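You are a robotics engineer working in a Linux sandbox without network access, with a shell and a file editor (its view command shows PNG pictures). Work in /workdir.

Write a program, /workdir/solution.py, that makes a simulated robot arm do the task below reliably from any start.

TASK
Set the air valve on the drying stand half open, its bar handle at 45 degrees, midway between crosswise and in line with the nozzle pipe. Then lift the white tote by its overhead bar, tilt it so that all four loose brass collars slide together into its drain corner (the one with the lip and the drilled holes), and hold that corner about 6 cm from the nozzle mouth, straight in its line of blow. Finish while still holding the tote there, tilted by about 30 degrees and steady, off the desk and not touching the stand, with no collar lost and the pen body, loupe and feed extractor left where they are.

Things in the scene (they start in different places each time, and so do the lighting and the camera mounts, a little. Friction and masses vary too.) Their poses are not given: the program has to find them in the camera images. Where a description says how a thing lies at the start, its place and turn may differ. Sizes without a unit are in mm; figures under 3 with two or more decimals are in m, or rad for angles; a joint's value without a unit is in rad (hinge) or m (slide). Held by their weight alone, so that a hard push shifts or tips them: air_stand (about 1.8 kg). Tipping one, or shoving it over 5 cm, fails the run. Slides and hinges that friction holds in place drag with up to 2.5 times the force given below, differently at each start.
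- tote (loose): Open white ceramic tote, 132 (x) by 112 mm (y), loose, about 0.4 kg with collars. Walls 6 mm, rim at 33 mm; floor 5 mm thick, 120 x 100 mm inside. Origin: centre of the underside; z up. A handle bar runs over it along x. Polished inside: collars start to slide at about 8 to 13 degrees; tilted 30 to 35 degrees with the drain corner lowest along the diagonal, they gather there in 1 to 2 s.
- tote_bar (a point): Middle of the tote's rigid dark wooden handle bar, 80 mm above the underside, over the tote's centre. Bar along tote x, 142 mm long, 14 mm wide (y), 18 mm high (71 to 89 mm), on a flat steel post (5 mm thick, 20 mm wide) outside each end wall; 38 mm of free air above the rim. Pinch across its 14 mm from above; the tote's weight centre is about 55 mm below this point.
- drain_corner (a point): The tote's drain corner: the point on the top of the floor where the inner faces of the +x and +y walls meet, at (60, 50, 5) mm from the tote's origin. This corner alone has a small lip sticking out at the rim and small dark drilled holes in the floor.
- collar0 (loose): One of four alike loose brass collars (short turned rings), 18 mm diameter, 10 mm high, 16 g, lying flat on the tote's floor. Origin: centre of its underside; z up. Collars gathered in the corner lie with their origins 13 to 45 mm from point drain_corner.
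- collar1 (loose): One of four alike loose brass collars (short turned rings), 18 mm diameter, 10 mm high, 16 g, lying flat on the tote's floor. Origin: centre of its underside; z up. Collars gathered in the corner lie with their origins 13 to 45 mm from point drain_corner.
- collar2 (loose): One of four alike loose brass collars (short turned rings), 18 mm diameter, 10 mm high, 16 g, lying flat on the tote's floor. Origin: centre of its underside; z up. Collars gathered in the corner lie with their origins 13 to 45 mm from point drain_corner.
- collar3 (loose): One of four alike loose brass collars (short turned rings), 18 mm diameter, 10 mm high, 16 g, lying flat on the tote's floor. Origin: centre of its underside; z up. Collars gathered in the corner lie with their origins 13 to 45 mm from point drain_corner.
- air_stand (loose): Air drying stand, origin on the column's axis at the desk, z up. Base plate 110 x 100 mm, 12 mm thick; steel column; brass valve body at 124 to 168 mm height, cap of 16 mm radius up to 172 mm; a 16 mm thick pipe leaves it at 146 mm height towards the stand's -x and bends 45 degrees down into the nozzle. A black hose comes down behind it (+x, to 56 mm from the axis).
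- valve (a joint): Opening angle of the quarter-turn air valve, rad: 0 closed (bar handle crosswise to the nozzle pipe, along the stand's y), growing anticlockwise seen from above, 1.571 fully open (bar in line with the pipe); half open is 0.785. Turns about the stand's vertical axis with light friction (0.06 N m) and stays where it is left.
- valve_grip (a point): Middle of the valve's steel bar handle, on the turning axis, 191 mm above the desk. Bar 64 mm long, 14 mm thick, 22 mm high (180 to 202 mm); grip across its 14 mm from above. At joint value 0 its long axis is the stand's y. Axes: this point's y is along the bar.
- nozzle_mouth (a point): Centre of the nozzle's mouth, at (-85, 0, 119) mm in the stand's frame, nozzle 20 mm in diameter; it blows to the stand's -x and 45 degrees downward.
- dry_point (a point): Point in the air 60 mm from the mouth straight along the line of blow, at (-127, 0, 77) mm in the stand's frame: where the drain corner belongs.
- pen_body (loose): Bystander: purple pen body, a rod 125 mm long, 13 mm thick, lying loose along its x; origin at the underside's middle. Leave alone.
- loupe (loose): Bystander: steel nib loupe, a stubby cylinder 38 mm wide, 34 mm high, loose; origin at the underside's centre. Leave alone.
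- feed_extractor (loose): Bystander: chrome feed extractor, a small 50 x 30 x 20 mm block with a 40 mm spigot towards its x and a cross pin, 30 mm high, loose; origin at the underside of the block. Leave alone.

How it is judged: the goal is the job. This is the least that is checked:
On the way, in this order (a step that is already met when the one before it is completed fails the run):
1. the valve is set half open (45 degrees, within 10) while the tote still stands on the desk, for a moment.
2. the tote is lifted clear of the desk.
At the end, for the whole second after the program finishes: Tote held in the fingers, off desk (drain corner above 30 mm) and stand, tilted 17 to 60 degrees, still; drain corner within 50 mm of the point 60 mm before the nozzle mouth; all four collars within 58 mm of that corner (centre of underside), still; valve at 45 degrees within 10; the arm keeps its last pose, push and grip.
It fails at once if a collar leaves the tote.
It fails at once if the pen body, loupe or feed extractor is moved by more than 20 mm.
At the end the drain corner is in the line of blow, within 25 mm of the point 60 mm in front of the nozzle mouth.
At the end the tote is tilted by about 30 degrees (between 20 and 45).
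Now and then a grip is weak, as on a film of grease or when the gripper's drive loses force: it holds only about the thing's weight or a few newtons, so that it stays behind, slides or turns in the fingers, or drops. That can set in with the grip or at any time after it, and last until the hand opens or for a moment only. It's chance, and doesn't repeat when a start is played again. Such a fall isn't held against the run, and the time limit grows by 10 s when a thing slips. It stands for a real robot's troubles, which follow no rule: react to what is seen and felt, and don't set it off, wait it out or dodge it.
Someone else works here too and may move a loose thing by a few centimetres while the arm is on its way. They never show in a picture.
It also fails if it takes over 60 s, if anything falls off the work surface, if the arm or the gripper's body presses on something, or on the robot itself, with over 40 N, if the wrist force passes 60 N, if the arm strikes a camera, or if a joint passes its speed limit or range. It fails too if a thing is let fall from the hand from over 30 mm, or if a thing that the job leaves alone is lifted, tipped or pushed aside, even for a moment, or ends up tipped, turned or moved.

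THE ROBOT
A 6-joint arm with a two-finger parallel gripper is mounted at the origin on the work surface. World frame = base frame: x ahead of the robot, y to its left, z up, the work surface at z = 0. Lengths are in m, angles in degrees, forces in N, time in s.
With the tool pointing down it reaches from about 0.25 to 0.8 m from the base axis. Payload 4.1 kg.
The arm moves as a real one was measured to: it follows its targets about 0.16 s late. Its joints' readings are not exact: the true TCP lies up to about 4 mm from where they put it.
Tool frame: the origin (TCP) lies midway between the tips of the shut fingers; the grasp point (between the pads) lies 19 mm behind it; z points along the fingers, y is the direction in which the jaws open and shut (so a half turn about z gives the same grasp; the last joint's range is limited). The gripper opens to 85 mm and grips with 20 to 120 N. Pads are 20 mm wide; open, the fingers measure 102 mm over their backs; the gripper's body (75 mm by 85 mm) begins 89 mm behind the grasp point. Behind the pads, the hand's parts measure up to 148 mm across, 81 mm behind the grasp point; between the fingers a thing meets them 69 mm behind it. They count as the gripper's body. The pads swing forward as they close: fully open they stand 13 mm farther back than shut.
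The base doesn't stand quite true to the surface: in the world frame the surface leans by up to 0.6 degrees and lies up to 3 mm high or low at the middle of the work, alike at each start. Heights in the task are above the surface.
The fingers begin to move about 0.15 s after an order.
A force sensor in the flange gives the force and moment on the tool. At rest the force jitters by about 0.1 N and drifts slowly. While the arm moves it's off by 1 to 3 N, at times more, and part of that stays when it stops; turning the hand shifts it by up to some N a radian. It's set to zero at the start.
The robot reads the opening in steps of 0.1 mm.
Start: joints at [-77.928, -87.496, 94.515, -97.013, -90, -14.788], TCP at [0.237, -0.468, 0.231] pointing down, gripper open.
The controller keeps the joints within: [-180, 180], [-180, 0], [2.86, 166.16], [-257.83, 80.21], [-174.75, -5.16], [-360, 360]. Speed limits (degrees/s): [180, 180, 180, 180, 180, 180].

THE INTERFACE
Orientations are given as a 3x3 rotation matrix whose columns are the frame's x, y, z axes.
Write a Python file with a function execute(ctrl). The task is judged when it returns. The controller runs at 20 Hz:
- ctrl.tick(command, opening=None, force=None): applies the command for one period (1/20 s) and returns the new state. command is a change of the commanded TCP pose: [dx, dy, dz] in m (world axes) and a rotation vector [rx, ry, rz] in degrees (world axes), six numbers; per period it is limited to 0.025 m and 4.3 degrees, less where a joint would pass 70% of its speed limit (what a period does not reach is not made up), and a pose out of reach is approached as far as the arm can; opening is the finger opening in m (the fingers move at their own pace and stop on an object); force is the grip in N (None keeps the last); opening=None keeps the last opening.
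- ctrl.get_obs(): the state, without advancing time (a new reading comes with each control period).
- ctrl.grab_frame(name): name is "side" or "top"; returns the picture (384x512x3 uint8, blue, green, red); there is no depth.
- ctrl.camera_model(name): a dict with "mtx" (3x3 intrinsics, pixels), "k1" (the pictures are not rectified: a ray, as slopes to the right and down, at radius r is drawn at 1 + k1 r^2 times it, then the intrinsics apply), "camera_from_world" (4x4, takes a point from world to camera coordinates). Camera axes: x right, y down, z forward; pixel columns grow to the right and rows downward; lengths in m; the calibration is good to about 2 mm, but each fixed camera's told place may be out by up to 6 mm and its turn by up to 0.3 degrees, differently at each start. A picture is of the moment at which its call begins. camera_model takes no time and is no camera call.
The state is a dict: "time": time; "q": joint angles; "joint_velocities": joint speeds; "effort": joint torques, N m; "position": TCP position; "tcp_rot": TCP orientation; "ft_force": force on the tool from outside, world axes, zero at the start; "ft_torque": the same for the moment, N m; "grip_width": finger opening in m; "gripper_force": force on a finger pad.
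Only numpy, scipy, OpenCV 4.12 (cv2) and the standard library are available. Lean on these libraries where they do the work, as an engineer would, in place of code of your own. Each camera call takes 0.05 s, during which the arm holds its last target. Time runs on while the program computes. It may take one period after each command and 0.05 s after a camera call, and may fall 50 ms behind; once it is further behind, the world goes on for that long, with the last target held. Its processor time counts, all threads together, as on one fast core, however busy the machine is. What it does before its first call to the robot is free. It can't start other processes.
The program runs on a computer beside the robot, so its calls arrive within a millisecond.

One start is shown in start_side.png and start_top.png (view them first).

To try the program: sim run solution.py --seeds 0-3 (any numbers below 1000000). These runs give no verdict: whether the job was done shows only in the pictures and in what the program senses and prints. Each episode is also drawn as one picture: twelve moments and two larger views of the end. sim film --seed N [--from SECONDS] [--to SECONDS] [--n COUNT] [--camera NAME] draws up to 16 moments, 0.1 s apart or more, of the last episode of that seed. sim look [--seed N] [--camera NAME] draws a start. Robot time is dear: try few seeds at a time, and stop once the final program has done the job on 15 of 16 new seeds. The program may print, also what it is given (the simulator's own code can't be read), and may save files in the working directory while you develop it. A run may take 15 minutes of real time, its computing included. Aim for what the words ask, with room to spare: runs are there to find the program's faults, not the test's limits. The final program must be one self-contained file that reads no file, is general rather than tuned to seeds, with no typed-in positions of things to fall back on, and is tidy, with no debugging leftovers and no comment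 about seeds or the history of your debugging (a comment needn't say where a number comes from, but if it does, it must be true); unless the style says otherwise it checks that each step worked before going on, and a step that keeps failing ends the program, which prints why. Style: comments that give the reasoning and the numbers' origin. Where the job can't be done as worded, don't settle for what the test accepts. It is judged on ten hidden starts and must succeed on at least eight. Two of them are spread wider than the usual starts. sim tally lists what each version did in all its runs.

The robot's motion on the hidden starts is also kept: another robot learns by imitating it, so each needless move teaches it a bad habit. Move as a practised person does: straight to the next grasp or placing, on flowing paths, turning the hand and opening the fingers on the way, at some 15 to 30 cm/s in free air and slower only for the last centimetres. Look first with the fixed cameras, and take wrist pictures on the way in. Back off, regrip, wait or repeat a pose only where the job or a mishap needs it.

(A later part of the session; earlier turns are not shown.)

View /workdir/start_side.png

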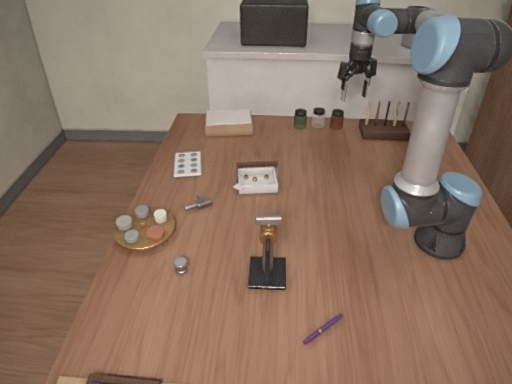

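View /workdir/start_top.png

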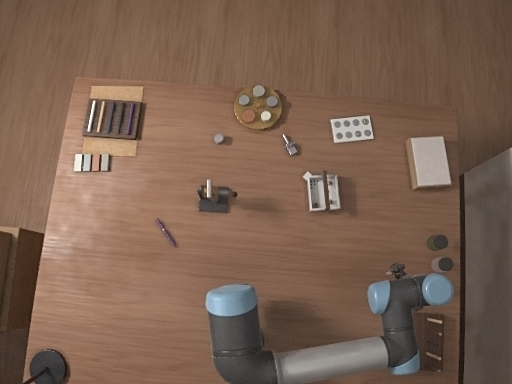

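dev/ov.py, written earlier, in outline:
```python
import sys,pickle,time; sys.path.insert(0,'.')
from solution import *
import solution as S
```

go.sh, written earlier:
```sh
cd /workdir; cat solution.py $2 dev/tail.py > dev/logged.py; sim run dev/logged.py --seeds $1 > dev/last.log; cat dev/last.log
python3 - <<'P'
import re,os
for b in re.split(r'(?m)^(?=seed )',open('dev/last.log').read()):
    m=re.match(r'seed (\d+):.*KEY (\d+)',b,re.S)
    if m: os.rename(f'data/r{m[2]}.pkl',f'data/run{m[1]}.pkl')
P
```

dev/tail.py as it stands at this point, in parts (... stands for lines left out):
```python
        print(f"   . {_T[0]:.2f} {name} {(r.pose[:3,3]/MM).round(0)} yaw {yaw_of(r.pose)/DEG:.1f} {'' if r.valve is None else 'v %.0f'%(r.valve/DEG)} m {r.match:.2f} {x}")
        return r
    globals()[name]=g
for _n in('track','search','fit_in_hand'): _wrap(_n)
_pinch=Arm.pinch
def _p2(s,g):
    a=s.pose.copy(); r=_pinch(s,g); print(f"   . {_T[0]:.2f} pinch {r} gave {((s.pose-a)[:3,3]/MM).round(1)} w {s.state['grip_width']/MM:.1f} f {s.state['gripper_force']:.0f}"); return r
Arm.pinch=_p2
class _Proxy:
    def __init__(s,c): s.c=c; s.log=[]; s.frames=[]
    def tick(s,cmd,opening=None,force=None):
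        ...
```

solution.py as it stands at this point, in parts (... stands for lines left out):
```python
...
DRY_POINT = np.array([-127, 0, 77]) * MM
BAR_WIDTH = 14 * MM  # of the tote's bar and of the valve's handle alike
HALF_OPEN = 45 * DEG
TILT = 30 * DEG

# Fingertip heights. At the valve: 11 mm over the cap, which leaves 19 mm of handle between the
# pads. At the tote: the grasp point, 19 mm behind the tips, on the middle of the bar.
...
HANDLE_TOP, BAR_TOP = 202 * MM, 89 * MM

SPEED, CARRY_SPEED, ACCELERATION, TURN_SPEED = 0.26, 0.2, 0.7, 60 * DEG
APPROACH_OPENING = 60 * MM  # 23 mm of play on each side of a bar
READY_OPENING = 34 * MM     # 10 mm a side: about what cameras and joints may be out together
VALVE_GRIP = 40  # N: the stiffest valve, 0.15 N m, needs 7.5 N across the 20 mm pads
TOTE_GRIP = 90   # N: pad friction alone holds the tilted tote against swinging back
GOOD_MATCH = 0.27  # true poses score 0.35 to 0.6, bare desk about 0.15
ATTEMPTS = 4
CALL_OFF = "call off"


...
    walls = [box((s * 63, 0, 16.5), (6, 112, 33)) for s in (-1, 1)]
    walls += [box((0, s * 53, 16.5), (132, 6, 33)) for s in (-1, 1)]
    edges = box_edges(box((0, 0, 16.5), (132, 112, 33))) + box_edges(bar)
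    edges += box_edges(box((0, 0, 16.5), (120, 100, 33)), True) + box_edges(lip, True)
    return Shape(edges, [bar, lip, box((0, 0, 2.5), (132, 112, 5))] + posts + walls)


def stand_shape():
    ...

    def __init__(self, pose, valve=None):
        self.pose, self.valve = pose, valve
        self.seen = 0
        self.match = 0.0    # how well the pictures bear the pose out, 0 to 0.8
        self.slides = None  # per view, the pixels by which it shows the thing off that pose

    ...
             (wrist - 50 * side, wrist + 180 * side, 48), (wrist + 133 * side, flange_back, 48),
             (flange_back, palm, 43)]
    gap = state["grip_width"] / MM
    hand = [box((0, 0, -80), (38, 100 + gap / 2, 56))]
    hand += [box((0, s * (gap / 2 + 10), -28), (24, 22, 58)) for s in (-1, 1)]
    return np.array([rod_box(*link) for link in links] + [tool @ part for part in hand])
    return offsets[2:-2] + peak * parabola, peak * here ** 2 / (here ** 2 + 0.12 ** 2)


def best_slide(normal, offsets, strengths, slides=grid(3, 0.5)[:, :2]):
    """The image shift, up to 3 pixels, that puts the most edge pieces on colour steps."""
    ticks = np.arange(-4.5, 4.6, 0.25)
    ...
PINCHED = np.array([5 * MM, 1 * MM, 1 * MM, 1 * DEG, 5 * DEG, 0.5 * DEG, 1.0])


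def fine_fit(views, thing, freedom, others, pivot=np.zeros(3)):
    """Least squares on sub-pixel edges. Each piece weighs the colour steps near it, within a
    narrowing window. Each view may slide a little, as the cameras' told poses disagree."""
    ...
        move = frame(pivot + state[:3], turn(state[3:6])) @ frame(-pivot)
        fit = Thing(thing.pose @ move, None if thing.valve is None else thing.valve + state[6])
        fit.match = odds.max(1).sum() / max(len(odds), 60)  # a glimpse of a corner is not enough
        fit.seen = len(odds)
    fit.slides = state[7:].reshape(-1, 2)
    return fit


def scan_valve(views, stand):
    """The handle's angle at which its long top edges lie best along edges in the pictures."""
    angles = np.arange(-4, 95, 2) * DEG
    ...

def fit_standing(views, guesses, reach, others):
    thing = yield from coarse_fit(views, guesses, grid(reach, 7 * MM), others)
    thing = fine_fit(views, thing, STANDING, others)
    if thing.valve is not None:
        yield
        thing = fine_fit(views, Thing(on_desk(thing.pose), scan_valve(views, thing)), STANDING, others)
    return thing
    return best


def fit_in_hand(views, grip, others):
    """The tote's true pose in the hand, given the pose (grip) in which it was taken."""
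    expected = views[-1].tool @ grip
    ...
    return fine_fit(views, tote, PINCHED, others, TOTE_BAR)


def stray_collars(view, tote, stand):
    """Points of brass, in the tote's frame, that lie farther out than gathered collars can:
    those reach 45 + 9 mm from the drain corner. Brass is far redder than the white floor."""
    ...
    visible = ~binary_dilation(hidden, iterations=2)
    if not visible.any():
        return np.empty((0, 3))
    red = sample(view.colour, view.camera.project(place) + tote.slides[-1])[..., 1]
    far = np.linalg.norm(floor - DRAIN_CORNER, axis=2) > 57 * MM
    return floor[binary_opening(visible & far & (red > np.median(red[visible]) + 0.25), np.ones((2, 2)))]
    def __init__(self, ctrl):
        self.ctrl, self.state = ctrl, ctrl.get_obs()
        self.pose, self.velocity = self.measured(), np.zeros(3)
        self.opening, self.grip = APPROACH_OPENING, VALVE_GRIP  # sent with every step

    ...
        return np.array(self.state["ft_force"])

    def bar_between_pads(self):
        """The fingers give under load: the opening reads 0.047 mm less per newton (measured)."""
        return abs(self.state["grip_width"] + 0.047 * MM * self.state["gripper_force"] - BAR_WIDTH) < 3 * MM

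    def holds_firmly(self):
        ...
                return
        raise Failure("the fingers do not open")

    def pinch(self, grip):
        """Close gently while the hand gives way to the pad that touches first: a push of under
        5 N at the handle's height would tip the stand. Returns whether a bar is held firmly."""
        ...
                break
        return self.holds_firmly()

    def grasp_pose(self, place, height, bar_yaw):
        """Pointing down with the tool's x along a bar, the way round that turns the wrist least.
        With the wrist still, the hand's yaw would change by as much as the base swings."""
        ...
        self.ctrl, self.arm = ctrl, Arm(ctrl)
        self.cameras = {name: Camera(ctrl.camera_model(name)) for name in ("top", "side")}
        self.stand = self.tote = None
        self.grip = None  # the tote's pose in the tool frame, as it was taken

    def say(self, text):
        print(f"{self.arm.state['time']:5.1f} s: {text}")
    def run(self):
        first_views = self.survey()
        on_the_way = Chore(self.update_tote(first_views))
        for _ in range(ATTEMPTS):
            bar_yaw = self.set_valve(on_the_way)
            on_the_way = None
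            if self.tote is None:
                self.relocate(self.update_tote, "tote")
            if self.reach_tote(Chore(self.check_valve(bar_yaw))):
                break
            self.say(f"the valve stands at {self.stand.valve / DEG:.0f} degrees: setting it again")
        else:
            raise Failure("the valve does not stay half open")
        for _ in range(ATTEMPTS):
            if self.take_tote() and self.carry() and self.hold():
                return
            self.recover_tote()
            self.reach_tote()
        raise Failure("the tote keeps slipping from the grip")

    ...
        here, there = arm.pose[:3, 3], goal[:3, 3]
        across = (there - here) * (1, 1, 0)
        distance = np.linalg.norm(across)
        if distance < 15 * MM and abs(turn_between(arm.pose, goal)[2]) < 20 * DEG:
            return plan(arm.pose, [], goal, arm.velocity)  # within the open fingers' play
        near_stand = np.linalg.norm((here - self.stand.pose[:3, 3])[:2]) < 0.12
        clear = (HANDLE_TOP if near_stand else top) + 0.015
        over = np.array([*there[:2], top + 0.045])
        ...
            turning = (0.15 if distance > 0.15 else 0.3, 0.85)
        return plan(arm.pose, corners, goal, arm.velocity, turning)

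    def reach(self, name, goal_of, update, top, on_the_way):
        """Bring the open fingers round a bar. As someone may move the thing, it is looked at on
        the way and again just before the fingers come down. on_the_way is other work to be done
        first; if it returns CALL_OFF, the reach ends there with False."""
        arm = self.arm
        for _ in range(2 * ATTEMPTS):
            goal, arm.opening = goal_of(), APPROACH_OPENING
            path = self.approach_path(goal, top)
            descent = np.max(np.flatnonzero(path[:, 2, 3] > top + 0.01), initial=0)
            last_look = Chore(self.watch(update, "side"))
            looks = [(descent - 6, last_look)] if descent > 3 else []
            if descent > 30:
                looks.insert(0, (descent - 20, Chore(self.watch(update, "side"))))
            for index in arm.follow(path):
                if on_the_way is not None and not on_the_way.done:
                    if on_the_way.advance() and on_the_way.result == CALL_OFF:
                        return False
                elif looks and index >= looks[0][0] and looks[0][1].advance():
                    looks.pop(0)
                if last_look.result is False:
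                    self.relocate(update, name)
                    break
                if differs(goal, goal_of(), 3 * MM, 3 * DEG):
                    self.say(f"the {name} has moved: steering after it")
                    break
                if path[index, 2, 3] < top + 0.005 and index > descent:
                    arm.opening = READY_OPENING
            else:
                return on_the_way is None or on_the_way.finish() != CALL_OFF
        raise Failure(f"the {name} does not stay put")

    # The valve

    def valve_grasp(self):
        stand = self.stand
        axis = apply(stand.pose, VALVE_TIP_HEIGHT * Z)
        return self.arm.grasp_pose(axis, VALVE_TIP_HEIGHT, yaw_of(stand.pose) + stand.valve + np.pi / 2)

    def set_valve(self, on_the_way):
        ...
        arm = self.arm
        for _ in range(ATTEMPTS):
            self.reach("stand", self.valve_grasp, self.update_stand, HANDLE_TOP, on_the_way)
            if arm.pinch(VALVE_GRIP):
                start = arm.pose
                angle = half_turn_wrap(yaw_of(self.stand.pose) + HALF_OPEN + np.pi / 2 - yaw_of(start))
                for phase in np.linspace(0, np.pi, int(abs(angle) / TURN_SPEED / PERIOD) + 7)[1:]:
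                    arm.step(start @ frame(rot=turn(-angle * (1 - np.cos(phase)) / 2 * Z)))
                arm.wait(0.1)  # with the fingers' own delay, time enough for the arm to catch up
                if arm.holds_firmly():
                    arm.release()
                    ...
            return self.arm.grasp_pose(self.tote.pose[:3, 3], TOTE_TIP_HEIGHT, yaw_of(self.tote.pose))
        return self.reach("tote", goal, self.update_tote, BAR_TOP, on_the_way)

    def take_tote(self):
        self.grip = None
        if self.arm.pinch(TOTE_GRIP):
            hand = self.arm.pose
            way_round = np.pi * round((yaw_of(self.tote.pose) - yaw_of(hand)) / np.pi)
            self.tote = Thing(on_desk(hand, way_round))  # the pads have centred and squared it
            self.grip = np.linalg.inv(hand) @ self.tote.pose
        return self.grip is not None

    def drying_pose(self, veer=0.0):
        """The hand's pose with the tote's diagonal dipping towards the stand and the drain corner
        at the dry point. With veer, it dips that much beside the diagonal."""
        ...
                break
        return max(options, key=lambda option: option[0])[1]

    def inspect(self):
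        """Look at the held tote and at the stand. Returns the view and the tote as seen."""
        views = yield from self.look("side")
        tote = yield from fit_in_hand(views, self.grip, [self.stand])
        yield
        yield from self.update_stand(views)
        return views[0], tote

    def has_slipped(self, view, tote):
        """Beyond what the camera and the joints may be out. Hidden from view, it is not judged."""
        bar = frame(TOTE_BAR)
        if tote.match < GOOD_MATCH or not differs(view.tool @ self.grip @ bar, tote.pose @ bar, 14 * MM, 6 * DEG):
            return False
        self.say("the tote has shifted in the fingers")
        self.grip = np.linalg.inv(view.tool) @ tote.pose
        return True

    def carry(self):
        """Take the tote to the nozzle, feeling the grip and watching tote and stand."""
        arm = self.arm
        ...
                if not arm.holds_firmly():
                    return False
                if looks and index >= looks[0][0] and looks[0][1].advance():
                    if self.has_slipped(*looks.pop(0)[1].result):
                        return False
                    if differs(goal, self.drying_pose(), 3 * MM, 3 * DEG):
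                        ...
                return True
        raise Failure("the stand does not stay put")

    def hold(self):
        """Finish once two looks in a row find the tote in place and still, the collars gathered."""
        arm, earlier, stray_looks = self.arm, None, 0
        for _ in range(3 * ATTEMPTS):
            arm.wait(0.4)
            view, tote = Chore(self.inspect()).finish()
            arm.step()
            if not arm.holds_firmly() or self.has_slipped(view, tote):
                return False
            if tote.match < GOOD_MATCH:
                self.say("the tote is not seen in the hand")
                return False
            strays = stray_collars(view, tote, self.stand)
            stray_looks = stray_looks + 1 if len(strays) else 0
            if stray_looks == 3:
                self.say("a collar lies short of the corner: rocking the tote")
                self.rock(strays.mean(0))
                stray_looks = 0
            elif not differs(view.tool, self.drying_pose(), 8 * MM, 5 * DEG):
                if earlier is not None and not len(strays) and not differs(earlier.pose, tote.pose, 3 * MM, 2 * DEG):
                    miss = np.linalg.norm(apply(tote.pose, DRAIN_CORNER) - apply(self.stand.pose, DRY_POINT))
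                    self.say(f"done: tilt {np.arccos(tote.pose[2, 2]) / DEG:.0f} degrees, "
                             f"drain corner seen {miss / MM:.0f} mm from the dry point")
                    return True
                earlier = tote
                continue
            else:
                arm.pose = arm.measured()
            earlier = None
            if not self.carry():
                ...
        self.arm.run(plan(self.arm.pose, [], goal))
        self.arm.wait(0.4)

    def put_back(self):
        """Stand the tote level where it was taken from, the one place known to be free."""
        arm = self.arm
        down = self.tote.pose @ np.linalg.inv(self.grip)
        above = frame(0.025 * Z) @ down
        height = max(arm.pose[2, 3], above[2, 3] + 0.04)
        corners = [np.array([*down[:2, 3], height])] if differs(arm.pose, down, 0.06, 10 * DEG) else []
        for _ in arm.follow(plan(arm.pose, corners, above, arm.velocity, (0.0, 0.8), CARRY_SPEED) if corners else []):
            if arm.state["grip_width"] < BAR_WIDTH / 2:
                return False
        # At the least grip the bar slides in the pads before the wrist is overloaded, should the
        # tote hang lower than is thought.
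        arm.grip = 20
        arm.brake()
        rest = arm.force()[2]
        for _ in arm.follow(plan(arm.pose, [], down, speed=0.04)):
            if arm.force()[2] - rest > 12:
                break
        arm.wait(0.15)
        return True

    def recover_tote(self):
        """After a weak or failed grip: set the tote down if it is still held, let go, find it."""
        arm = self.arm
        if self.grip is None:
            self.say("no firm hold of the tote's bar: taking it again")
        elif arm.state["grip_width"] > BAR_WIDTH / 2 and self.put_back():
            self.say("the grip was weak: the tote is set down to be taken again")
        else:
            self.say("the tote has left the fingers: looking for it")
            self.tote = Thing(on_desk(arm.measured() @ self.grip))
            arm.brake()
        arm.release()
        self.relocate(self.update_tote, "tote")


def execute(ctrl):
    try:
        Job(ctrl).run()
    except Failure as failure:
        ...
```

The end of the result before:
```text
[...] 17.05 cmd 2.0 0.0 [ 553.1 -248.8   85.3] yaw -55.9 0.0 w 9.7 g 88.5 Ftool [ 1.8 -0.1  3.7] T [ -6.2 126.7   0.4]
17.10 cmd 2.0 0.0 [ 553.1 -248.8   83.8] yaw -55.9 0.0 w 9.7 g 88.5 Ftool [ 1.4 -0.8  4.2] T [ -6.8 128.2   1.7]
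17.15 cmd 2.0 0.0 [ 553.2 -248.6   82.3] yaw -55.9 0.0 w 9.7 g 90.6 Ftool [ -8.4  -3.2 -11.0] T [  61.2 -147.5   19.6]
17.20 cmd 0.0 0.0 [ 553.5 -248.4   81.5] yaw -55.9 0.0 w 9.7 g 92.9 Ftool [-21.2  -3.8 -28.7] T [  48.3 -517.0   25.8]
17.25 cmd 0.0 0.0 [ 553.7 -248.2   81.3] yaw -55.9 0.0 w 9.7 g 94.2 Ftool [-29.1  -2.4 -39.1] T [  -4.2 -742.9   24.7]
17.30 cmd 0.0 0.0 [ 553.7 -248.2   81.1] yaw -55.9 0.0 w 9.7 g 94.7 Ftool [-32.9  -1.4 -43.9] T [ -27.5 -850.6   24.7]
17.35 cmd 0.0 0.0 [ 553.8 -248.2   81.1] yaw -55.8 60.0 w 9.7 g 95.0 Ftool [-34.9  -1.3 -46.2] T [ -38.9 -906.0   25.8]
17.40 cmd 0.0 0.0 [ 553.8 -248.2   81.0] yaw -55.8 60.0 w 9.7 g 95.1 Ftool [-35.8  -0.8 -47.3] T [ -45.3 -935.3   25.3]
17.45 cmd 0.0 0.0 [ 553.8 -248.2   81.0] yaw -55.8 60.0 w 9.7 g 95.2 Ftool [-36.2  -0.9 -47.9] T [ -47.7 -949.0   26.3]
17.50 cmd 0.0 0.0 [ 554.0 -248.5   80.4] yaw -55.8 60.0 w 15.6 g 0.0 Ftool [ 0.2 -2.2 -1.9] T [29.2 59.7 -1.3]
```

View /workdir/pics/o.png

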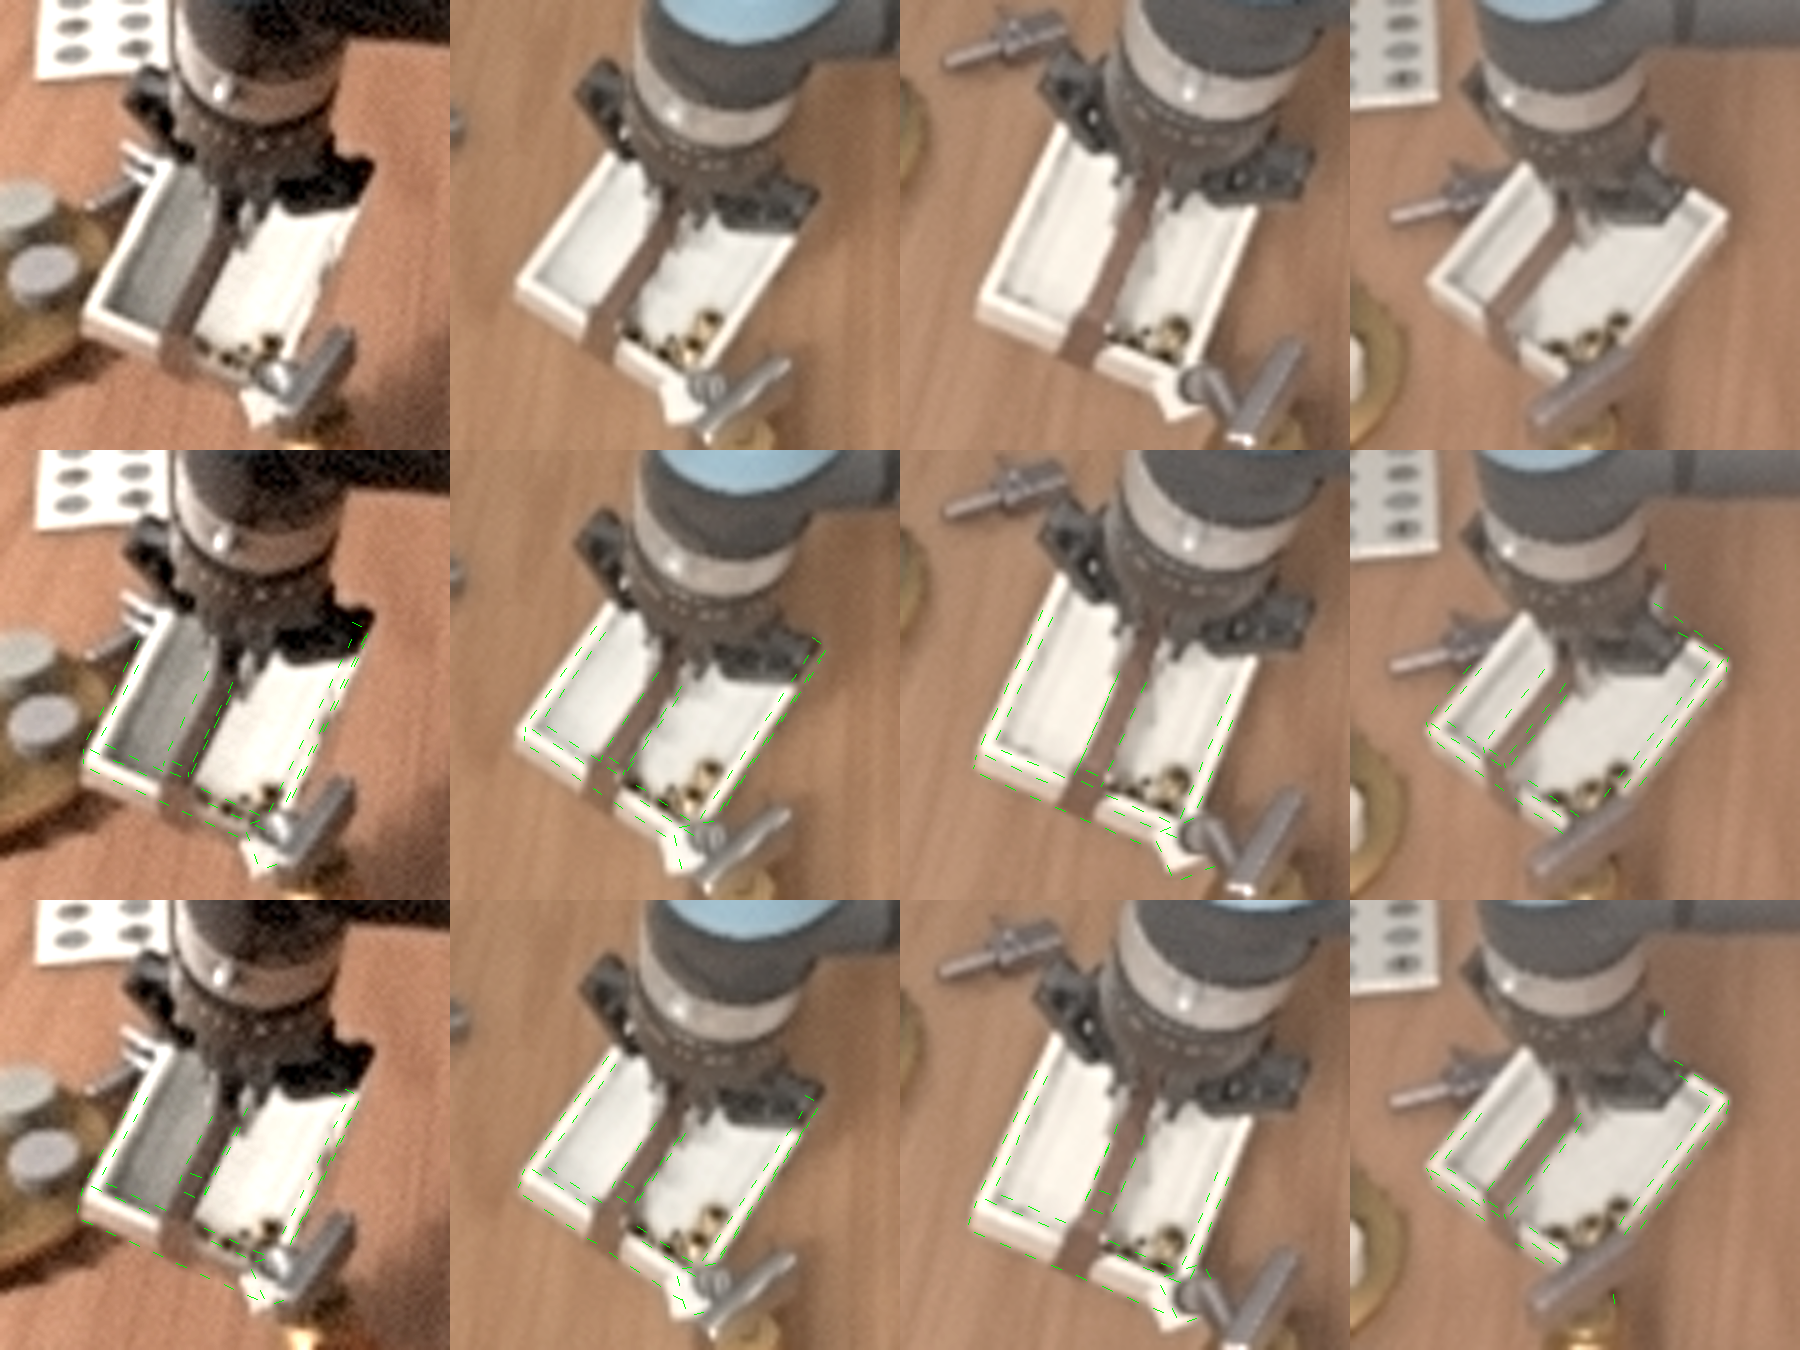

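```bash
cd /workdir; python3 - <<'E'
s=open('solution.py').read()
s=s.replace("hand = [box((0, 0, -80), (38, 100 + gap / 2, 56))]","hand = [box((0, 0, -90), (38, 132 + gap / 5, 70))]")
s=s.replace("box_edges(lip, True)\n","box_edges(lip, True)\n    edges += [((x, y, 4), (x, y, 71), 0) for x in (-71, 71) for y in (-10, 10)]\n")
open('solution.py','w').write(s)
E
cat > dev/t6.py <<'E'
import sys; sys.path.insert(0,'dev')
from ov import *
def table(view,pose,others):
    place,pixel,span,normal,_=view.edges(Thing(pose),others)
    offsets,strengths=edge_peaks(view,pixel,span,normal)
    ticks=np.arange(-6,6.1,.25)
    tab=np.log((0.25+(strengths[:,None]*np.exp(-(offsets[:,None]-ticks[:,None])**2/.72)).sum(2))/.5)
    sl=grid(3.5,.5)[:,:2]
    idx=np.rint((sl@normal.T+6)/.25).astype(int)
    return sl,tab[np.arange(len(normal)),idx].sum(1),len(normal)
for s,tp,ts in ((1,9.65,(10.6,11.65,12.7)),(2,10.15,(11.1,12.5,13.55)),(3,10.65,(11.6,13.2,14.25)),(4,9.3,(10.25,10.95,12.))):
    d=pickle.load(open(f'keep/run{s}.pkl','rb')); C={n:Camera(m) for n,m in d['M'].items()}
    fr=d['frames']; V=[View(C[n],f,o) for n,o,f in fr[:2]]
    st=F(search(V,0.,[]))
    for k in(0,1): V[k].camera.shift+=st.slides[k]
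    o=[o for c,op,o in d['log'] if o['time']>tp-.01][0]; hand=frame(o['position'],o['tcp_rot'])
    to=F(search(V,None,[st]))
    grip=np.linalg.inv(hand)@on_desk(hand,np.pi*round((yaw_of(to.pose)-yaw_of(hand))/np.pi))
    for tf in ts:
        n,o,f=[x for x in fr if x[1]['time']<tf+.01][-1]; v=View(C[n],f,o); s2=F(track([v],st,[]))
        out=[]
        for a in (-24,-16,-12,-8,-4,0,4,8,16,24):
            sl,sc,n=table(v,v.tool@grip@frame(TOTE_BAR,turn(a*DEG*Y))@frame(-TOTE_BAR),[s2])
            out.append('%d:%.0f(%.1f,%.1f)'%(a,sc.max(),*sl[sc.argmax()]))
        print(s,tf,n,' '.join(out))
E
python3 dev/t6.py; sim film --seed 2 --from 3.1 --to 3.8 --n 8 --camera side
```

```text
1 10.6 125 -24:-19(2.5,3.0) -16:-7(3.5,0.0) -12:1(2.5,1.5) -8:14(1.5,1.5) -4:30(0.0,1.0) 0:35(-1.0,1.5) 4:27(-2.0,2.0) 8:15(-3.0,1.5) 16:-7(-3.0,-1.5) 24:-16(-3.5,-1.0)
1 11.65 90 -24:-8(3.5,0.0) -16:-1(2.5,0.0) -12:6(2.5,1.5) -8:15(1.0,1.5) -4:19(0.5,1.5) 0:16(-1.0,2.5) 4:15(-1.5,3.0) 8:8(-1.5,3.0) 16:-4(-2.5,1.5) 24:-15(-1.0,3.0)
1 12.7 50 -24:5(3.0,0.0) -16:16(2.0,-0.5) -12:16(2.0,-0.5) -8:22(0.5,2.0) -4:24(0.5,2.5) 0:22(0.0,3.0) 4:21(0.5,1.5) 8:20(0.0,2.5) 16:18(-0.5,3.5) 24:10(-0.5,3.0)
2 11.1 115 -24:-27(0.5,3.5) -16:-21(0.5,2.5) -12:-18(-0.5,2.0) -8:-6(-0.5,2.0) -4:8(-1.5,1.5) 0:13(-2.0,1.0) 4:3(-2.5,1.0) 8:-9(-3.0,1.0) 16:-18(-3.0,2.5) 24:-38(-1.0,3.5)
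2 12.5 114 -24:-20(1.0,0.5) -16:-12(3.5,-2.0) -12:5(2.5,-2.0) -8:7(1.5,-0.5) -4:21(-1.0,0.5) 0:24(-1.5,0.5) 4:13(-2.0,1.0) 8:3(-3.0,0.0) 16:-23(-3.0,1.0) 24:-35(-1.0,3.0)
2 13.55 54 -24:13(1.5,-2.5) -16:24(1.0,-2.5) -12:29(0.5,-2.0) -8:28(0.0,-1.5) -4:29(-1.0,0.5) 0:27(-2.0,1.5) 4:23(-2.5,2.0) 8:20(-1.5,0.5) 16:16(-3.0,2.5) 24:7(-1.5,0.0)
3 11.6 121 -24:-34(0.5,3.0) -16:-20(2.5,2.5) -12:-12(2.5,1.0) -8:-8(2.0,0.0) -4:3(1.5,-1.0) 0:14(0.5,-1.5) 4:-0(-0.5,-1.5) 8:-15(-1.0,-1.0) 16:-32(0.0,-3.0) 24:-35(0.5,-2.5)
3 13.2 73 -24:-13(3.5,-2.0) -16:-4(2.0,-1.5) -12:-1(3.0,-2.0) -8:11(2.5,-2.0) -4:20(1.0,-1.5) 0:24(0.5,-1.0) 4:17(0.0,0.0) 8:6(-0.5,0.5) 16:4(-1.0,-1.0) 24:-1(-2.5,1.0)
3 14.25 47 -24:11(1.0,-2.5) -16:15(1.0,-2.5) -12:15(1.0,-2.0) -8:19(1.5,-3.5) -4:22(0.5,-1.5) 0:26(0.5,-1.0) 4:18(1.0,-2.5) 8:18(0.5,-1.5) 16:16(-0.5,1.0) 24:14(-1.0,3.0)
4 10.25 120 -24:-36(2.5,2.5) -16:-27(2.5,3.5) -12:-19(2.0,2.0) -8:-12(2.5,0.0) -4:-1(0.5,1.0) 0:10(-0.5,0.5) 4:1(-1.5,0.0) 8:-19(-3.0,0.0) 16:-33(-1.5,2.5) 24:-45(-0.5,3.5)
4 10.95 109 -24:-39(2.0,-3.5) -16:-31(0.5,1.5) -12:-20(3.5,0.0) -8:-10(2.0,1.5) -4:5(0.5,1.0) 0:9(-0.5,1.5) 4:1(-1.5,1.5) 8:-10(-3.0,2.0) 16:-34(-1.5,0.0) 24:-45(-3.5,0.5)
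4 12.0 66 -24:-16(3.0,1.5) -16:-6(3.5,-0.5) -12:-0(3.0,-0.5) -8:6(2.5,0.0) -4:9(1.5,0.5) 0:17(0.0,2.5) 4:13(-0.5,3.0) 8:4(-1.0,3.5) 16:-3(-1.5,2.5) 24:-9(-1.5,2.5)
picture: /workdir/pics/part_0_2.png
```

```bash
cd /workdir; python3 - <<'E'
s=open('solution.py').read()
def rep(a,b):
    global s
    assert s.count(a)==1,(a,s.count(a)); s=s.replace(a,b)
def sub(a,b,new):
    global s
    i=s.index(a); j=s.index(b,i); s=s[:i]+new+s[j:]
rep("TILT = 30 * DEG\n","TILT = 32 * DEG  # about 30, and inside the 30 to 35 at which the collars gather\n")
sub("APPROACH_OPENING = 60","VALVE_GRIP = 40",'''WIDE_OPENING = 80 * MM   # 33 mm of play on each side of a bar, in case it is moved late
READY_OPENING = 34 * MM  # 10 mm a side: about what cameras and joints may be out together
PAD_GIVE = 0.047 * MM    # measured: the opening reads this much less per newton of grip
''')
s=s.replace("APPROACH_OPENING","WIDE_OPENING")
rep("        self.seen = 0\n","");rep("\n        fit.seen = len(odds)","")
sub("def best_slide(","def fine_fit(",'''SLIDES = grid(3.5, 0.5)[:, :2]  # pixels: as far as cameras and joints may disagree


def slide_scores(normal, offsets, strengths):
    """For each of SLIDES, the log odds that the edge pieces, slid so, lie on colour steps."""
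    ticks = np.arange(-5, 5.1, 0.25)
    near = np.exp(-0.5 * ((offsets[:, None] - ticks[:, None]) / 0.65) ** 2)
    table = np.log(2 * (NO_STEP + (strengths[:, None] * near).sum(2)))
    index = np.rint((SLIDES @ normal.T - ticks[0]) / 0.25).astype(int)
    return table[np.arange(len(normal)), index].sum(1)


''')
sub("def fine_fit(","def scan_valve(",'''def fine_fit(views, thing, others):
    """Least squares on sub-pixel edges. Each piece weighs the colour steps near it, within a
    narrowing window. Each view may slide a little, as the cameras' told poses disagree."""
    # Prior spreads: shift (3) and turn (3) of a thing that stands on the desk, valve, slides.
    spread = np.array([0.03, 0.03, 0.5 * MM, 0.2 * DEG, 0.2 * DEG, 0.3, 0.05] + [0.4, 0.4] * len(views))
    state, fit = np.zeros(len(spread)), thing
    for stage, widths in enumerate(((1.2, 1.1, 1.0), (0.9, 0.8, 0.8, 0.7), (0.7, 0.6, 0.6))):
        blocks, change = [], np.zeros(len(state))
        for k, view in enumerate(views):
            place, pixel, span, normal, part = view.edges(fit, others)
            if len(place) < 20:
                continue
            slide = slice(7 + 2 * k, 9 + 2 * k)
            pull = (view.camera.jacobian(place) @ normal[:, :, None])[:, :, 0] @ fit.pose[:3, :3]
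            torque = np.cross(apply(np.linalg.inv(fit.pose), place), pull)
            rows = np.zeros((len(place), len(state)))
            rows[:, :7], rows[:, slide] = np.column_stack([pull, torque, torque[:, 2] * part]), normal
            peaks = edge_peaks(view, pixel + state[slide], span, normal)
            if stage == 0:
                change[slide] = SLIDES[slide_scores(normal, *peaks).argmax()]
            blocks.append((rows, *peaks))
        if not blocks:
            break
        rows, offsets, strengths = (np.vstack(b) for b in zip(*blocks))
        for width in widths:
            odds = strengths * np.exp(-0.5 * ((offsets - (rows @ change)[:, None]) / width) ** 2)
            weights = odds / (odds.sum(1, keepdims=True) + NO_STEP) / width ** 2
            change = np.linalg.solve(rows.T * weights.sum(1) @ rows + np.diag(spread ** -2.0),
                                     rows.T @ (weights * offsets).sum(1) - state / spread ** 2)
        state += change
        valve = None if thing.valve is None else thing.valve + state[6]
        fit = Thing(thing.pose @ frame(state[:3], turn(state[3:6])), valve)
        fit.match = odds.max(1).sum() / max(len(odds), 60)  # a glimpse of a corner is not enough
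    fit.slides = state[7:].reshape(-1, 2)
    return fit


''')
s=s.replace(", STANDING, others)",", others)")
rep("ATTEMPTS = 4\n","NO_STEP = 0.25     # the odds that an edge of the model shows no colour step in a picture\nATTEMPTS = 4\n")
sub("def fit_in_hand(","def stray_collars(",'''def seat_in_hand(view, expected, last_slide, stand):
    """Whether the tote still sits where it was taken, and its slide in the picture.
    The hand hides too much for a free fit, so that pose is weighed against the slips that flat
    pads allow: a swing about the jaws' axis, or a slide along the bar. The picture's slide changes
    little from look to look, and a slip has to win by a margin."""
    slips = [frame(TOTE_BAR, turn(a * DEG * Y)) @ frame(-TOTE_BAR) for a in (-24, -12, 12, 24)]
    slips += [frame(d * MM * X) for d in (-30, -16, 16, 30)]
    results = []
    for number, slip in enumerate([np.eye(4)] + slips):
        _, pixel, span, normal, _ = view.edges(Thing(expected @ slip), [stand])
        if len(pixel) < 20:
            return True, last_slide  # out of sight: only the fingers can tell
        scores = slide_scores(normal, *edge_peaks(view, pixel, span, normal))
        scores -= 0.8 * ((SLIDES - last_slide) ** 2).sum(1)
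        results.append((scores.max(), SLIDES[scores.argmax()]))
        if number == 4:
            yield
    score, slide = results[0]
    return score + 4 > max(other for other, _ in results[1:]), slide


def is_still(earlier, view, pose):
    """Whether nothing in and round the tote has changed between two pictures. A third of a
    pixel of motion at the tote's outline already changes the lightness by more than 0.12."""
    x, y, w, h = cv2.boundingRect(view.camera.project(apply(pose, TOTE.mid)).astype(np.float32))
    change = (view.colour[..., 0] - earlier.colour[..., 0])[max(y, 0):y + h, max(x, 0):x + w]
    return np.abs(cv2.blur(change - np.median(change), (3, 3))).max() < 0.12


''')
rep("def stray_collars(view, tote, stand):","def stray_collars(view, tote, slide, stand):")
rep("tote.slides[-1])","slide)")
rep('''        """The fingers give under load: the opening reads 0.047 mm less per newton (measured)."""
''','')
rep('+ 0.047 * MM * self','+ PAD_GIVE * self')
sub("    def pinch(","    def grasp_pose(",'''    def pinch(self, grip, meanwhile):
        """Close, gently at the end, while the hand gives way to the pad that touches first: a
        push of under 5 N at the handle's height would tip the stand. The chore is done while the
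        grip builds up. Returns whether a bar is held firmly."""
        self.opening, self.grip = READY_OPENING, grip
        self.wait(0.15)
        rest, jaws = self.force(), self.pose[:3, 1]  # the sensor's offset changes with each move
        for _ in range(60):
            width, pad_force = self.state["grip_width"], self.state["gripper_force"]
            if pad_force > 10 and width < BAR_WIDTH + 3 * MM or self.opening == 0:
                break
            push = (self.force() - rest) @ jaws
            give = np.sign(push) * np.clip((abs(push) - 1) * 0.5 * MM, 0, 1 * MM) * (pad_force > 0)
            if pad_force > 0 and width > self.opening + 10 * MM:
                self.opening = width  # touched early, while still closing fast
            if width < self.opening + 20 * MM:
                self.opening = max(0.0, self.opening - 2 * MM)
            self.step(frame(give * jaws) @ self.pose)
        self.opening = 0.0
        for _ in range(10):
            self.step()
            if meanwhile.advance() and self.state["gripper_force"] > 0.8 * grip:
                break
        return self.holds_firmly()

''')
rep("        self.grip = None  # the tote's pose in the tool frame, as it was taken\n",
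"""        self.seat = None          # the tote's pose in the tool frame, as it was taken
        self.slide = np.zeros(2)  # pixels by which the side camera last showed it off that pose
""")
rep('''        for _ in range(ATTEMPTS):
            if self.take_tote() and self.carry() and self.hold():
                return
            self.recover_tote()
            self.reach_tote()
''','''        for attempt in range(ATTEMPTS):
            if attempt:
                self.recover_tote()
                self.reach_tote()
            if self.take_tote() and self.carry() and self.hold():
                return
''')
rep('''        if distance < 15 * MM and abs(turn_between(arm.pose, goal)[2]) < 20 * DEG:
            return plan(arm.pose, [], goal, arm.velocity)  # within the open fingers' play
''','''        within_play = distance < 0.05 and abs(across @ goal[:3, 1]) < 24 * MM
        if within_play and abs(turn_between(arm.pose, goal)[2]) < 20 * DEG:
            level = [np.array([*there[:2], here[2]])] if here[2] > there[2] + 0.02 else []
            return plan(arm.pose, level, goal, arm.velocity)
''')
sub("    def reach(","    # The valve",'''    def reach(self, name, goal_of, update, top, on_the_way):
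        """Bring the open fingers round a bar. As someone may move the thing, it is looked at on
        the way, just before the fingers come down, and as they arrive. on_the_way is other work
        to be done first; if it returns CALL_OFF, the reach ends there with False."""
        arm = self.arm
        for _ in range(2 * ATTEMPTS):
            goal, arm.opening = goal_of(), WIDE_OPENING
            path = self.approach_path(goal, top)
            descent = np.max(np.flatnonzero(path[:, 2, 3] > top + 0.01), initial=0)
            look_before = Chore(self.watch(update, "side"))
            looks = [(descent - 18, Chore(self.watch(update, "side"))), (descent - 7, look_before),
                     (len(path) - 6, Chore(self.watch(update, "side")))]
            looks = [(at, look) for at, look in looks if at > 3]
            for index in arm.follow(path):
                if on_the_way is not None and not on_the_way.done:
                    if on_the_way.advance() and on_the_way.result == CALL_OFF:
                        return False
                elif looks and index >= looks[0][0] and looks[0][1].advance():
                    looks.pop(0)
                if look_before.result is False:
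                    self.relocate(update, name)
                    break
                if differs(goal, goal_of(), 3 * MM, 3 * DEG):
                    self.say(f"the {name} has moved: steering after it")
                    break
            else:
                return on_the_way is None or on_the_way.finish() != CALL_OFF
        raise Failure(f"the {name} does not stay put")

    def pinched_place(self, thing):
        """Where a pinched thing's axis is: the pads tell across the bar, the camera along it."""
        hand = self.arm.pose
        return hand[:3, 3] + hand[:3, 0] * (hand[:3, 0] @ (thing.pose - hand)[:3, 3])

''')
sub("            if arm.pinch(VALVE_GRIP):","                arm.wait(0.1)",'''            if arm.pinch(VALVE_GRIP, Chore(self.watch(self.update_stand, "side"))):
                start, axis = arm.pose, self.pinched_place(self.stand)
                angle = half_turn_wrap(yaw_of(self.stand.pose) + HALF_OPEN + np.pi / 2 - yaw_of(start))
                for phase in np.linspace(0, np.pi, int(abs(angle) / TURN_SPEED / PERIOD) + 7)[1:]:
                    arm.step(frame(axis, turn(angle * (1 - np.cos(phase)) / 2 * Z)) @ frame(-axis) @ start)
''')
rep('''        axis = apply(stand.pose, VALVE_TIP_HEIGHT * Z)
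        return self.arm.grasp_pose(axis, VALVE_TIP_HEIGHT, yaw_of(stand.pose) + stand.valve + np.pi / 2)''',
'''        return self.arm.grasp_pose(stand.pose[:3, 3], VALVE_TIP_HEIGHT, yaw_of(stand.pose) + stand.valve + np.pi / 2)''')
sub("    def take_tote(","    def drying_pose(",'''    def take_tote(self):
        self.seat = None
        if self.arm.pinch(TOTE_GRIP, Chore(self.watch(self.update_tote, "side"))):
            hand = self.arm.pose  # the pads have squared the tote up, one way round or the other
            way_round = np.pi * round((yaw_of(self.tote.pose) - yaw_of(hand)) / np.pi)
            self.tote = Thing(on_desk(frame(self.pinched_place(self.tote), hand[:3, :3]), way_round))
            self.seat, self.slide = np.linalg.inv(hand) @ self.tote.pose, np.zeros(2)
        return self.seat is not None

''')
sub("    def inspect(","    def carry(",'''    def inspect(self):
        """Look at the held tote and at the stand. Returns the view, or None after a slip."""
        view, = yield from self.look("side")
        seated, self.slide = yield from seat_in_hand(view, view.tool @ self.seat, self.slide, self.stand)
        if not seated:
            self.say("the tote has shifted in the fingers")
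            return None
        yield
        yield from self.update_stand([view])
        return view

''')
rep("if self.has_slipped(*looks.pop(0)[1].result):","if looks.pop(0)[1].result is None:")
sub("    def hold(","    def rock(",'''    def hold(self):
        """Finish once two looks in a row find the tote in place and still, the collars gathered."""
        arm, earlier = self.arm, None
        for _ in range(4 * ATTEMPTS):
            arm.wait(0.35)
            view = Chore(self.inspect()).finish()
            arm.step()
            if view is None or not arm.holds_firmly():
                return False
            tote = Thing(view.tool @ self.seat)
            if differs(view.tool, self.drying_pose(), 6 * MM, 4 * DEG):
                arm.pose = arm.measured()
            elif earlier is None or not is_still(earlier, view, tote.pose):
                earlier = view
                continue
            else:
                strays = stray_collars(view, tote, self.slide, self.stand)
                if not len(strays):
                    self.say("done: the tote is held tilted and still at the nozzle, its collars gathered")
                    return True
                self.say("a collar lies short of the corner: rocking the tote")
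                self.rock(strays.mean(0))
            earlier = None
            if not self.carry():
                return False
        raise Failure("the tote and its collars do not settle in place")

''')
sub("    def put_back(","def execute(",'''    def put_back(self):
        """Stand the tote where it was taken from, the one place known to be free. Swung or slid in
        the fingers it hangs up to 3 cm lower, so the end is slow and stops on touch.
        Returns False if it falls on the way."""
        arm = self.arm
        down = self.tote.pose @ np.linalg.inv(self.seat)
        if arm.pose[2, 3] > down[2, 3] + 0.035:
            above = frame(0.03 * Z) @ down
            corner = np.array([*down[:2, 3], arm.pose[2, 3]])
            for _ in arm.follow(plan(arm.pose, [corner], above, arm.velocity, (0.0, 0.8), CARRY_SPEED)):
                if arm.state["grip_width"] < BAR_WIDTH / 2:
                    return False
        # Eased to 20 N, the pads let a swung tote turn level as its low edge lands.
        arm.opening = BAR_WIDTH - 20 * PAD_GIVE
        arm.brake()
        rest = arm.force()[2]
        for _ in arm.follow(plan(arm.pose, [], down, speed=0.03)):
            if arm.force()[2] - rest > 9:  # the tote's 4 N, and more than the sensor's 3 N of error
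                arm.step(arm.measured())
                break
        return True

    def recover_tote(self):
        """After a weak or failed grip: set the tote down if it is still held, let go, find it."""
        arm = self.arm
        if self.seat is None:
            self.say("no firm hold of the tote's bar: taking it again")
        elif arm.state["grip_width"] > BAR_WIDTH / 2 and self.put_back():
            self.say("the grip was weak: the tote is set down to be taken again")
        else:
            self.say("the tote has left the fingers: looking for it")
            self.tote = Thing(on_desk(arm.measured() @ self.seat))
            arm.brake()
        arm.release()
        self.relocate(self.update_tote, "tote")


''')
i=s.index('class Job'); s=s[:i]+s[i:].replace('self.grip','self.seat')
open('solution.py','w').write(s)

t=open('dev/tail.py').read()
t=t.replace("('track','search','fit_in_hand')","('track','search')").replace("def _p2(s,g)","def _p2(s,g,m)").replace("_pinch(s,g)","_pinch(s,g,m)")
t=t.replace("class _Proxy:",'''_seat=seat_in_hand
def seat_in_hand(*a):
    L=[]; ss=slide_scores
    def rec(*b):
        r=ss(*b); L.append((r-0.8*((SLIDES-a[2])**2).sum(1)).max()); return r
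    globals()['slide_scores']=rec
    try: r=yield from _seat(*a)
    finally: globals()['slide_scores']=ss
    print(f"   . {_T[0]:.2f} seat {r} {np.round(L)}"); return r
_cl=Job.carry_path
def _c2(s,g):
    p=_cl(s,g); print(f"   . {_T[0]:.2f} carry n {len(p)} clearance {s.clearance(p)/MM:.0f}"); return p
Job.carry_path=_c2
class _Proxy:''')
open('dev/tail.py','w').write(t)
E
bash dev/go.sh 1-3
```

```text
seed 1: ran (21.65 s)
  peaks (forces smoothed over 0.04 s; joint_speed as a share of its limit): {'wrist_N': 8.77, 'joint_speed': 0.27}
  printed:
       . 0.00 search [590. 231.   1.] yaw 114.9 v 22 m 0.45 
       . 0.35 search [ 565. -309.   -0.] yaw -1.0  m 0.51 
       . 2.65 track [594. 230.  -0.] yaw 113.2 v 24 m 0.43 
       . 3.20 track [594. 230.  -0.] yaw 113.3 v 24 m 0.43 
       . 3.75 track [594. 230.  -0.] yaw 113.2 v 24 m 0.42 
       . 5.10 track [587. 232.  -0.] yaw 114.8 v 17 m 0.42 
       . 5.10 pinch True gave [ 2.1 -2.   0. ] w 11.7 f 41
       . 7.00 track [587. 232.  -0.] yaw 115.5 v 57 m 0.40 
      7.0 s: valve set: 1 degrees off by the hand, 12 by the camera
       . 8.00 track [ 567. -309.    0.] yaw 0.7  m 0.50 
       . 8.55 track [ 567. -309.    0.] yaw -0.1  m 0.44 
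       . 9.10 track [ 567. -308.    0.] yaw -0.8  m 0.42 
       . 10.45 track [ 567. -307.    0.] yaw -0.3  m 0.46 
       . 10.45 pinch True gave [0. 0. 0.] w 9.7 f 89
       . 10.45 carry n 54 clearance 28
       . 11.35 seat (np.True_, array([-0.5,  1.5])) [ 35. -27.  -1.  -3. -20. -16.  -3.  13. -27.]
       . 11.50 track [588. 232.  -0.] yaw 116.1 v 56 m 0.41 
       . 12.45 seat (np.True_, array([0., 2.])) [ 22.  -5.  11.   4.  -9. -15.   2.   8.   4.]
       . 12.60 track [588. 233.  -0.] yaw 116.2 v 56 m 0.38 
       . 13.50 seat (np.True_, array([0., 3.])) [27. 14. 23. 23. 10. -2. 12. 13.  4.]
       . 13.50 track [586. 231.   0.] yaw 115.0 v 57 m 0.41 
       . 13.95 seat (np.True_, array([0., 3.])) [29. 14. 22. 22. 10. -3. 13. 13.  5.]
       . 13.95 track [586. 232.  -0.] yaw 114.1 v 58 m 0.43 
       . 14.40 seat (np.True_, array([0., 3.])) [29. 12. 20. 22. 10. -1. 14. 11.  2.]
       . 14.40 track [586. 234.  -0.] yaw 114.2 v 58 m 0.40 
       . 14.85 seat (np.True_, array([0., 3.])) [29. 13. 21. 23. 11. -1. 13. 13.  4.]
       . 14.85 track [587. 232.  -0.] yaw 115.1 v 57 m 0.41 
       . 15.30 seat (np.True_, array([0., 3.])) [32. 13. 23. 23. 11.  1. 14. 13.  4.]
       . 15.30 track [587. 232.  -0.] yaw 115.1 v 57 m 0.41 
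       . 15.75 seat (np.True_, array([0., 3.])) [29. 12. 21. 23. 10. -2. 13. 13.  3.]
       . 15.75 track [591. 233.  -0.] yaw 112.6 v 49 m 0.43 
       . 16.20 seat (np.True_, array([0., 3.])) [29. 13. 23. 23. 10. -2. 12. 14.  3.]
       . 16.20 track [587. 232.  -0.] yaw 114.8 v 58 m 0.41 
       . 16.65 seat (np.True_, array([0., 3.])) [28. 12. 22. 23. 10. -1. 13. 13.  3.]
       . 16.65 track [591. 234.  -0.] yaw 113.4 v 48 m 0.46 
       . 17.10 seat (np.True_, array([0., 3.])) [30. 11. 22. 22. 10. -3. 12. 13.  3.]
       . 17.10 track [587. 232.  -0.] yaw 115.2 v 57 m 0.43 
       . 17.55 seat (np.True_, array([0., 3.])) [29. 12. 23. 23. 10. -1. 14. 13.  4.]
       . 17.55 track [587. 232.   0.] yaw 115.2 v 57 m 0.42 
       . 18.00 seat (np.True_, array([0., 3.])) [29. 14. 23. 23. 11. -3. 14. 15.  5.]
       . 18.00 track [587. 232.  -0.] yaw 115.3 v 57 m 0.44 
       . 18.45 seat (np.True_, array([0., 3.])) [29. 13. 23. 22. 10. -0. 13. 13.  3.]
       . 18.45 track [586. 232.  -0.] yaw 114.7 v 57 m 0.41 
       . 18.90 seat (np.True_, array([0., 3.])) [29. 13. 23. 22. 10. -1. 12. 14.  3.]
       . 18.90 track [587. 232.  -0.] yaw 115.1 v 57 m 0.42 
       . 19.35 seat (np.True_, array([0., 3.])) [28. 12. 23. 22. 10. -3. 14. 13.  3.]
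       . 19.35 track [586. 232.   0.] yaw 115.0 v 57 m 0.42 
       . 19.80 seat (np.True_, array([0., 3.])) [30. 15. 22. 23. 10. -0. 14. 13.  4.]
       . 19.80 track [587. 232.  -0.] yaw 115.7 v 56 m 0.42 
       . 20.25 seat (np.True_, array([0., 3.])) [29. 14. 21. 23. 10. -1. 14. 14.  5.]
       . 20.25 track [587. 232.  -0.] yaw 114.8 v 57 m 0.42 
    Stopped: the tote and its collars do not settle in place.
    KEY 01089471
seed 2: ran (21.25 s)
  peaks (forces smoothed over 0.04 s; joint_speed as a share of its limit): {'wrist_N': 11.46, 'joint_speed': 0.35}; upsets: ['air_stand was moved 19 mm at 3.6 s']
  printed:
       . 0.00 search [475. 263.  -0.] yaw 100.4 v 10 m 0.56 
       . 0.35 search [ 554. -250.   -0.] yaw -55.8  m 0.51 
       . 2.60 track [475. 263.  -0.] yaw 100.1 v 11 m 0.53 
       . 3.15 track [475. 263.  -0.] yaw 100.2 v 11 m 0.55 
       . 3.65 track [475. 263.  -0.] yaw 100.0 v 9 m 0.55 
       . 5.30 track [489. 263.  -0.] yaw 101.1 v 10 m 0.53 
       . 5.30 pinch True gave [ 3.3 -8.8  0. ] w 11.7 f 40
       . 7.35 track [492. 258.  -0.] yaw 107.4 v 38 m 0.52 
      7.3 s: the valve stands at 38 degrees: setting it again
       . 8.10 track [492. 258.  -0.] yaw 107.2 v 39 m 0.52 
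       . 8.60 track [492. 258.  -0.] yaw 107.2 v 39 m 0.52 
       . 9.95 track [494. 257.  -0.] yaw 107.3 v 36 m 0.53 
       . 9.95 pinch True gave [-2.1  1.4  0. ] w 11.7 f 41
       . 11.65 track [493. 257.  -0.] yaw 107.9 v 46 m 0.53 
     11.7 s: valve set: 1 degrees off by the hand, 1 by the camera
       . 13.05 track [ 555. -246.    0.] yaw -56.2  m 0.45 
       . 13.60 track [ 555. -246.    0.] yaw -55.6  m 0.44 
       . 14.20 track [ 555. -246.    0.] yaw -55.5  m 0.43 
       . 15.55 track [ 560. -243.    0.] yaw -56.3  m 0.42 
       . 15.55 pinch True gave [-0.2 -0.1  0. ] w 9.8 f 89
       . 15.55 carry n 61 clearance 28
       . 16.45 seat (np.True_, array([-2.5,  0.5])) [ 12. -33. -18. -21. -43. -24. -21.   5. -23.]
       . 16.60 track [493. 257.  -0.] yaw 108.0 v 47 m 0.54 
       . 17.90 seat (np.True_, array([-2. ,  1.5])) [ 28. -17.  -3. -12. -38. -29. -13.   6. -21.]
       . 18.05 track [493. 257.  -0.] yaw 107.9 v 46 m 0.54 
       . 18.95 seat (np.True_, array([-2.5,  2. ])) [25. 12. 22. 22. 12.  4. 13.  9. -3.]
       . 18.95 track [493. 257.  -0.] yaw 108.0 v 44 m 0.50 
       . 19.40 seat (np.True_, array([-2.5,  2. ])) [25. 14. 18. 22. 11.  2. 14. 10. -4.]
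       . 19.40 track [493. 257.  -0.] yaw 108.0 v 44 m 0.50 
       . 19.85 seat (np.True_, array([-2.5,  2. ])) [25. 14. 18. 23. 11.  2. 14.  9. -4.]
       . 19.85 track [493. 257.  -0.] yaw 108.0 v 45 m 0.51 
     19.9 s: done: the tote is held tilted and still at the nozzle, its collars gathered
    KEY 00437371
seed 3: ran (17.7 s)
  peaks (forces smoothed over 0.04 s; joint_speed as a share of its limit): {'wrist_N': 5.95, 'joint_speed': 0.28}; upsets: ['air_stand was moved 25 mm at 2.8 s']
  printed:
       . 0.00 search [518. 291.   0.] yaw 117.5 v 22 m 0.51 
       . 0.35 search [ 477. -318.    0.] yaw -28.7  m 0.48 
       . 2.75 track [518. 291.   0.] yaw 117.4 v 21 m 0.49 
       . 3.30 track [505. 313.  -0.] yaw 117.7 v 22 m 0.50 
      3.3 s: the stand has moved: steering after it
       . 4.15 track [505. 313.  -0.] yaw 117.4 v 23 m 0.52 
       . 5.50 track [506. 312.  -0.] yaw 117.8 v 18 m 0.52 
       . 5.50 pinch True gave [-0.8  0.6  0. ] w 11.7 f 41
       . 7.45 track [506. 312.  -0.] yaw 118.1 v 45 m 0.49 
      7.5 s: valve set: 0 degrees off by the hand, 0 by the camera
       . 8.90 track [ 477. -321.    0.] yaw -29.1  m 0.39 
       . 9.45 track [ 477. -321.    0.] yaw -29.1  m 0.38 
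       . 10.05 track [ 477. -320.    0.] yaw -29.2  m 0.39 
       . 11.40 track [ 475. -324.    0.] yaw -28.8  m 0.38 
       . 11.40 pinch True gave [0.6 1.1 0. ] w 9.7 f 89
       . 11.40 carry n 64 clearance 28
       . 12.30 seat (np.True_, array([ 1., -1.])) [ 21. -38. -18. -21. -36. -24.   6. -19. -28.]
       . 12.45 track [506. 312.  -0.] yaw 117.9 v 45 m 0.51 
       . 13.90 seat (np.True_, array([ 1., -1.])) [ 25. -13.  -0.   8.  -3.  -8.   6.  -6. -22.]
       . 14.05 track [506. 312.  -0.] yaw 118.1 v 45 m 0.51 
       . 14.95 seat (np.True_, array([ 0.5, -1.5])) [25. 11. 12. 16.  8.  0. 15.  5. -6.]
       . 14.95 track [506. 312.  -0.] yaw 118.1 v 46 m 0.49 
       . 15.40 seat (np.True_, array([ 0.5, -1.5])) [25. 10. 13. 16.  6.  1. 13.  4. -6.]
       . 15.40 track [506. 312.  -0.] yaw 118.1 v 45 m 0.49 
       . 15.85 seat (np.True_, array([ 0.5, -1.5])) [25. 10. 13. 16.  6. -1. 13.  4. -6.]
       . 15.85 track [505. 312.  -0.] yaw 117.9 v 45 m 0.49 
       . 16.30 seat (np.True_, array([ 0.5, -1.5])) [24. 10. 13. 17.  6. -2. 13.  4. -6.]
       . 16.30 track [506. 312.  -0.] yaw 118.1 v 45 m 0.50 
     16.4 s: done: the tote is held tilted and still at the nozzle, its collars gathered
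    KEY 06166051
seed 1 drawn, picture: /workdir/pics/film_31_1.png
seed 2 drawn, picture: /workdir/pics/film_31_2.png
seed 3 drawn, picture: /workdir/pics/film_31_3.png
3 run
```

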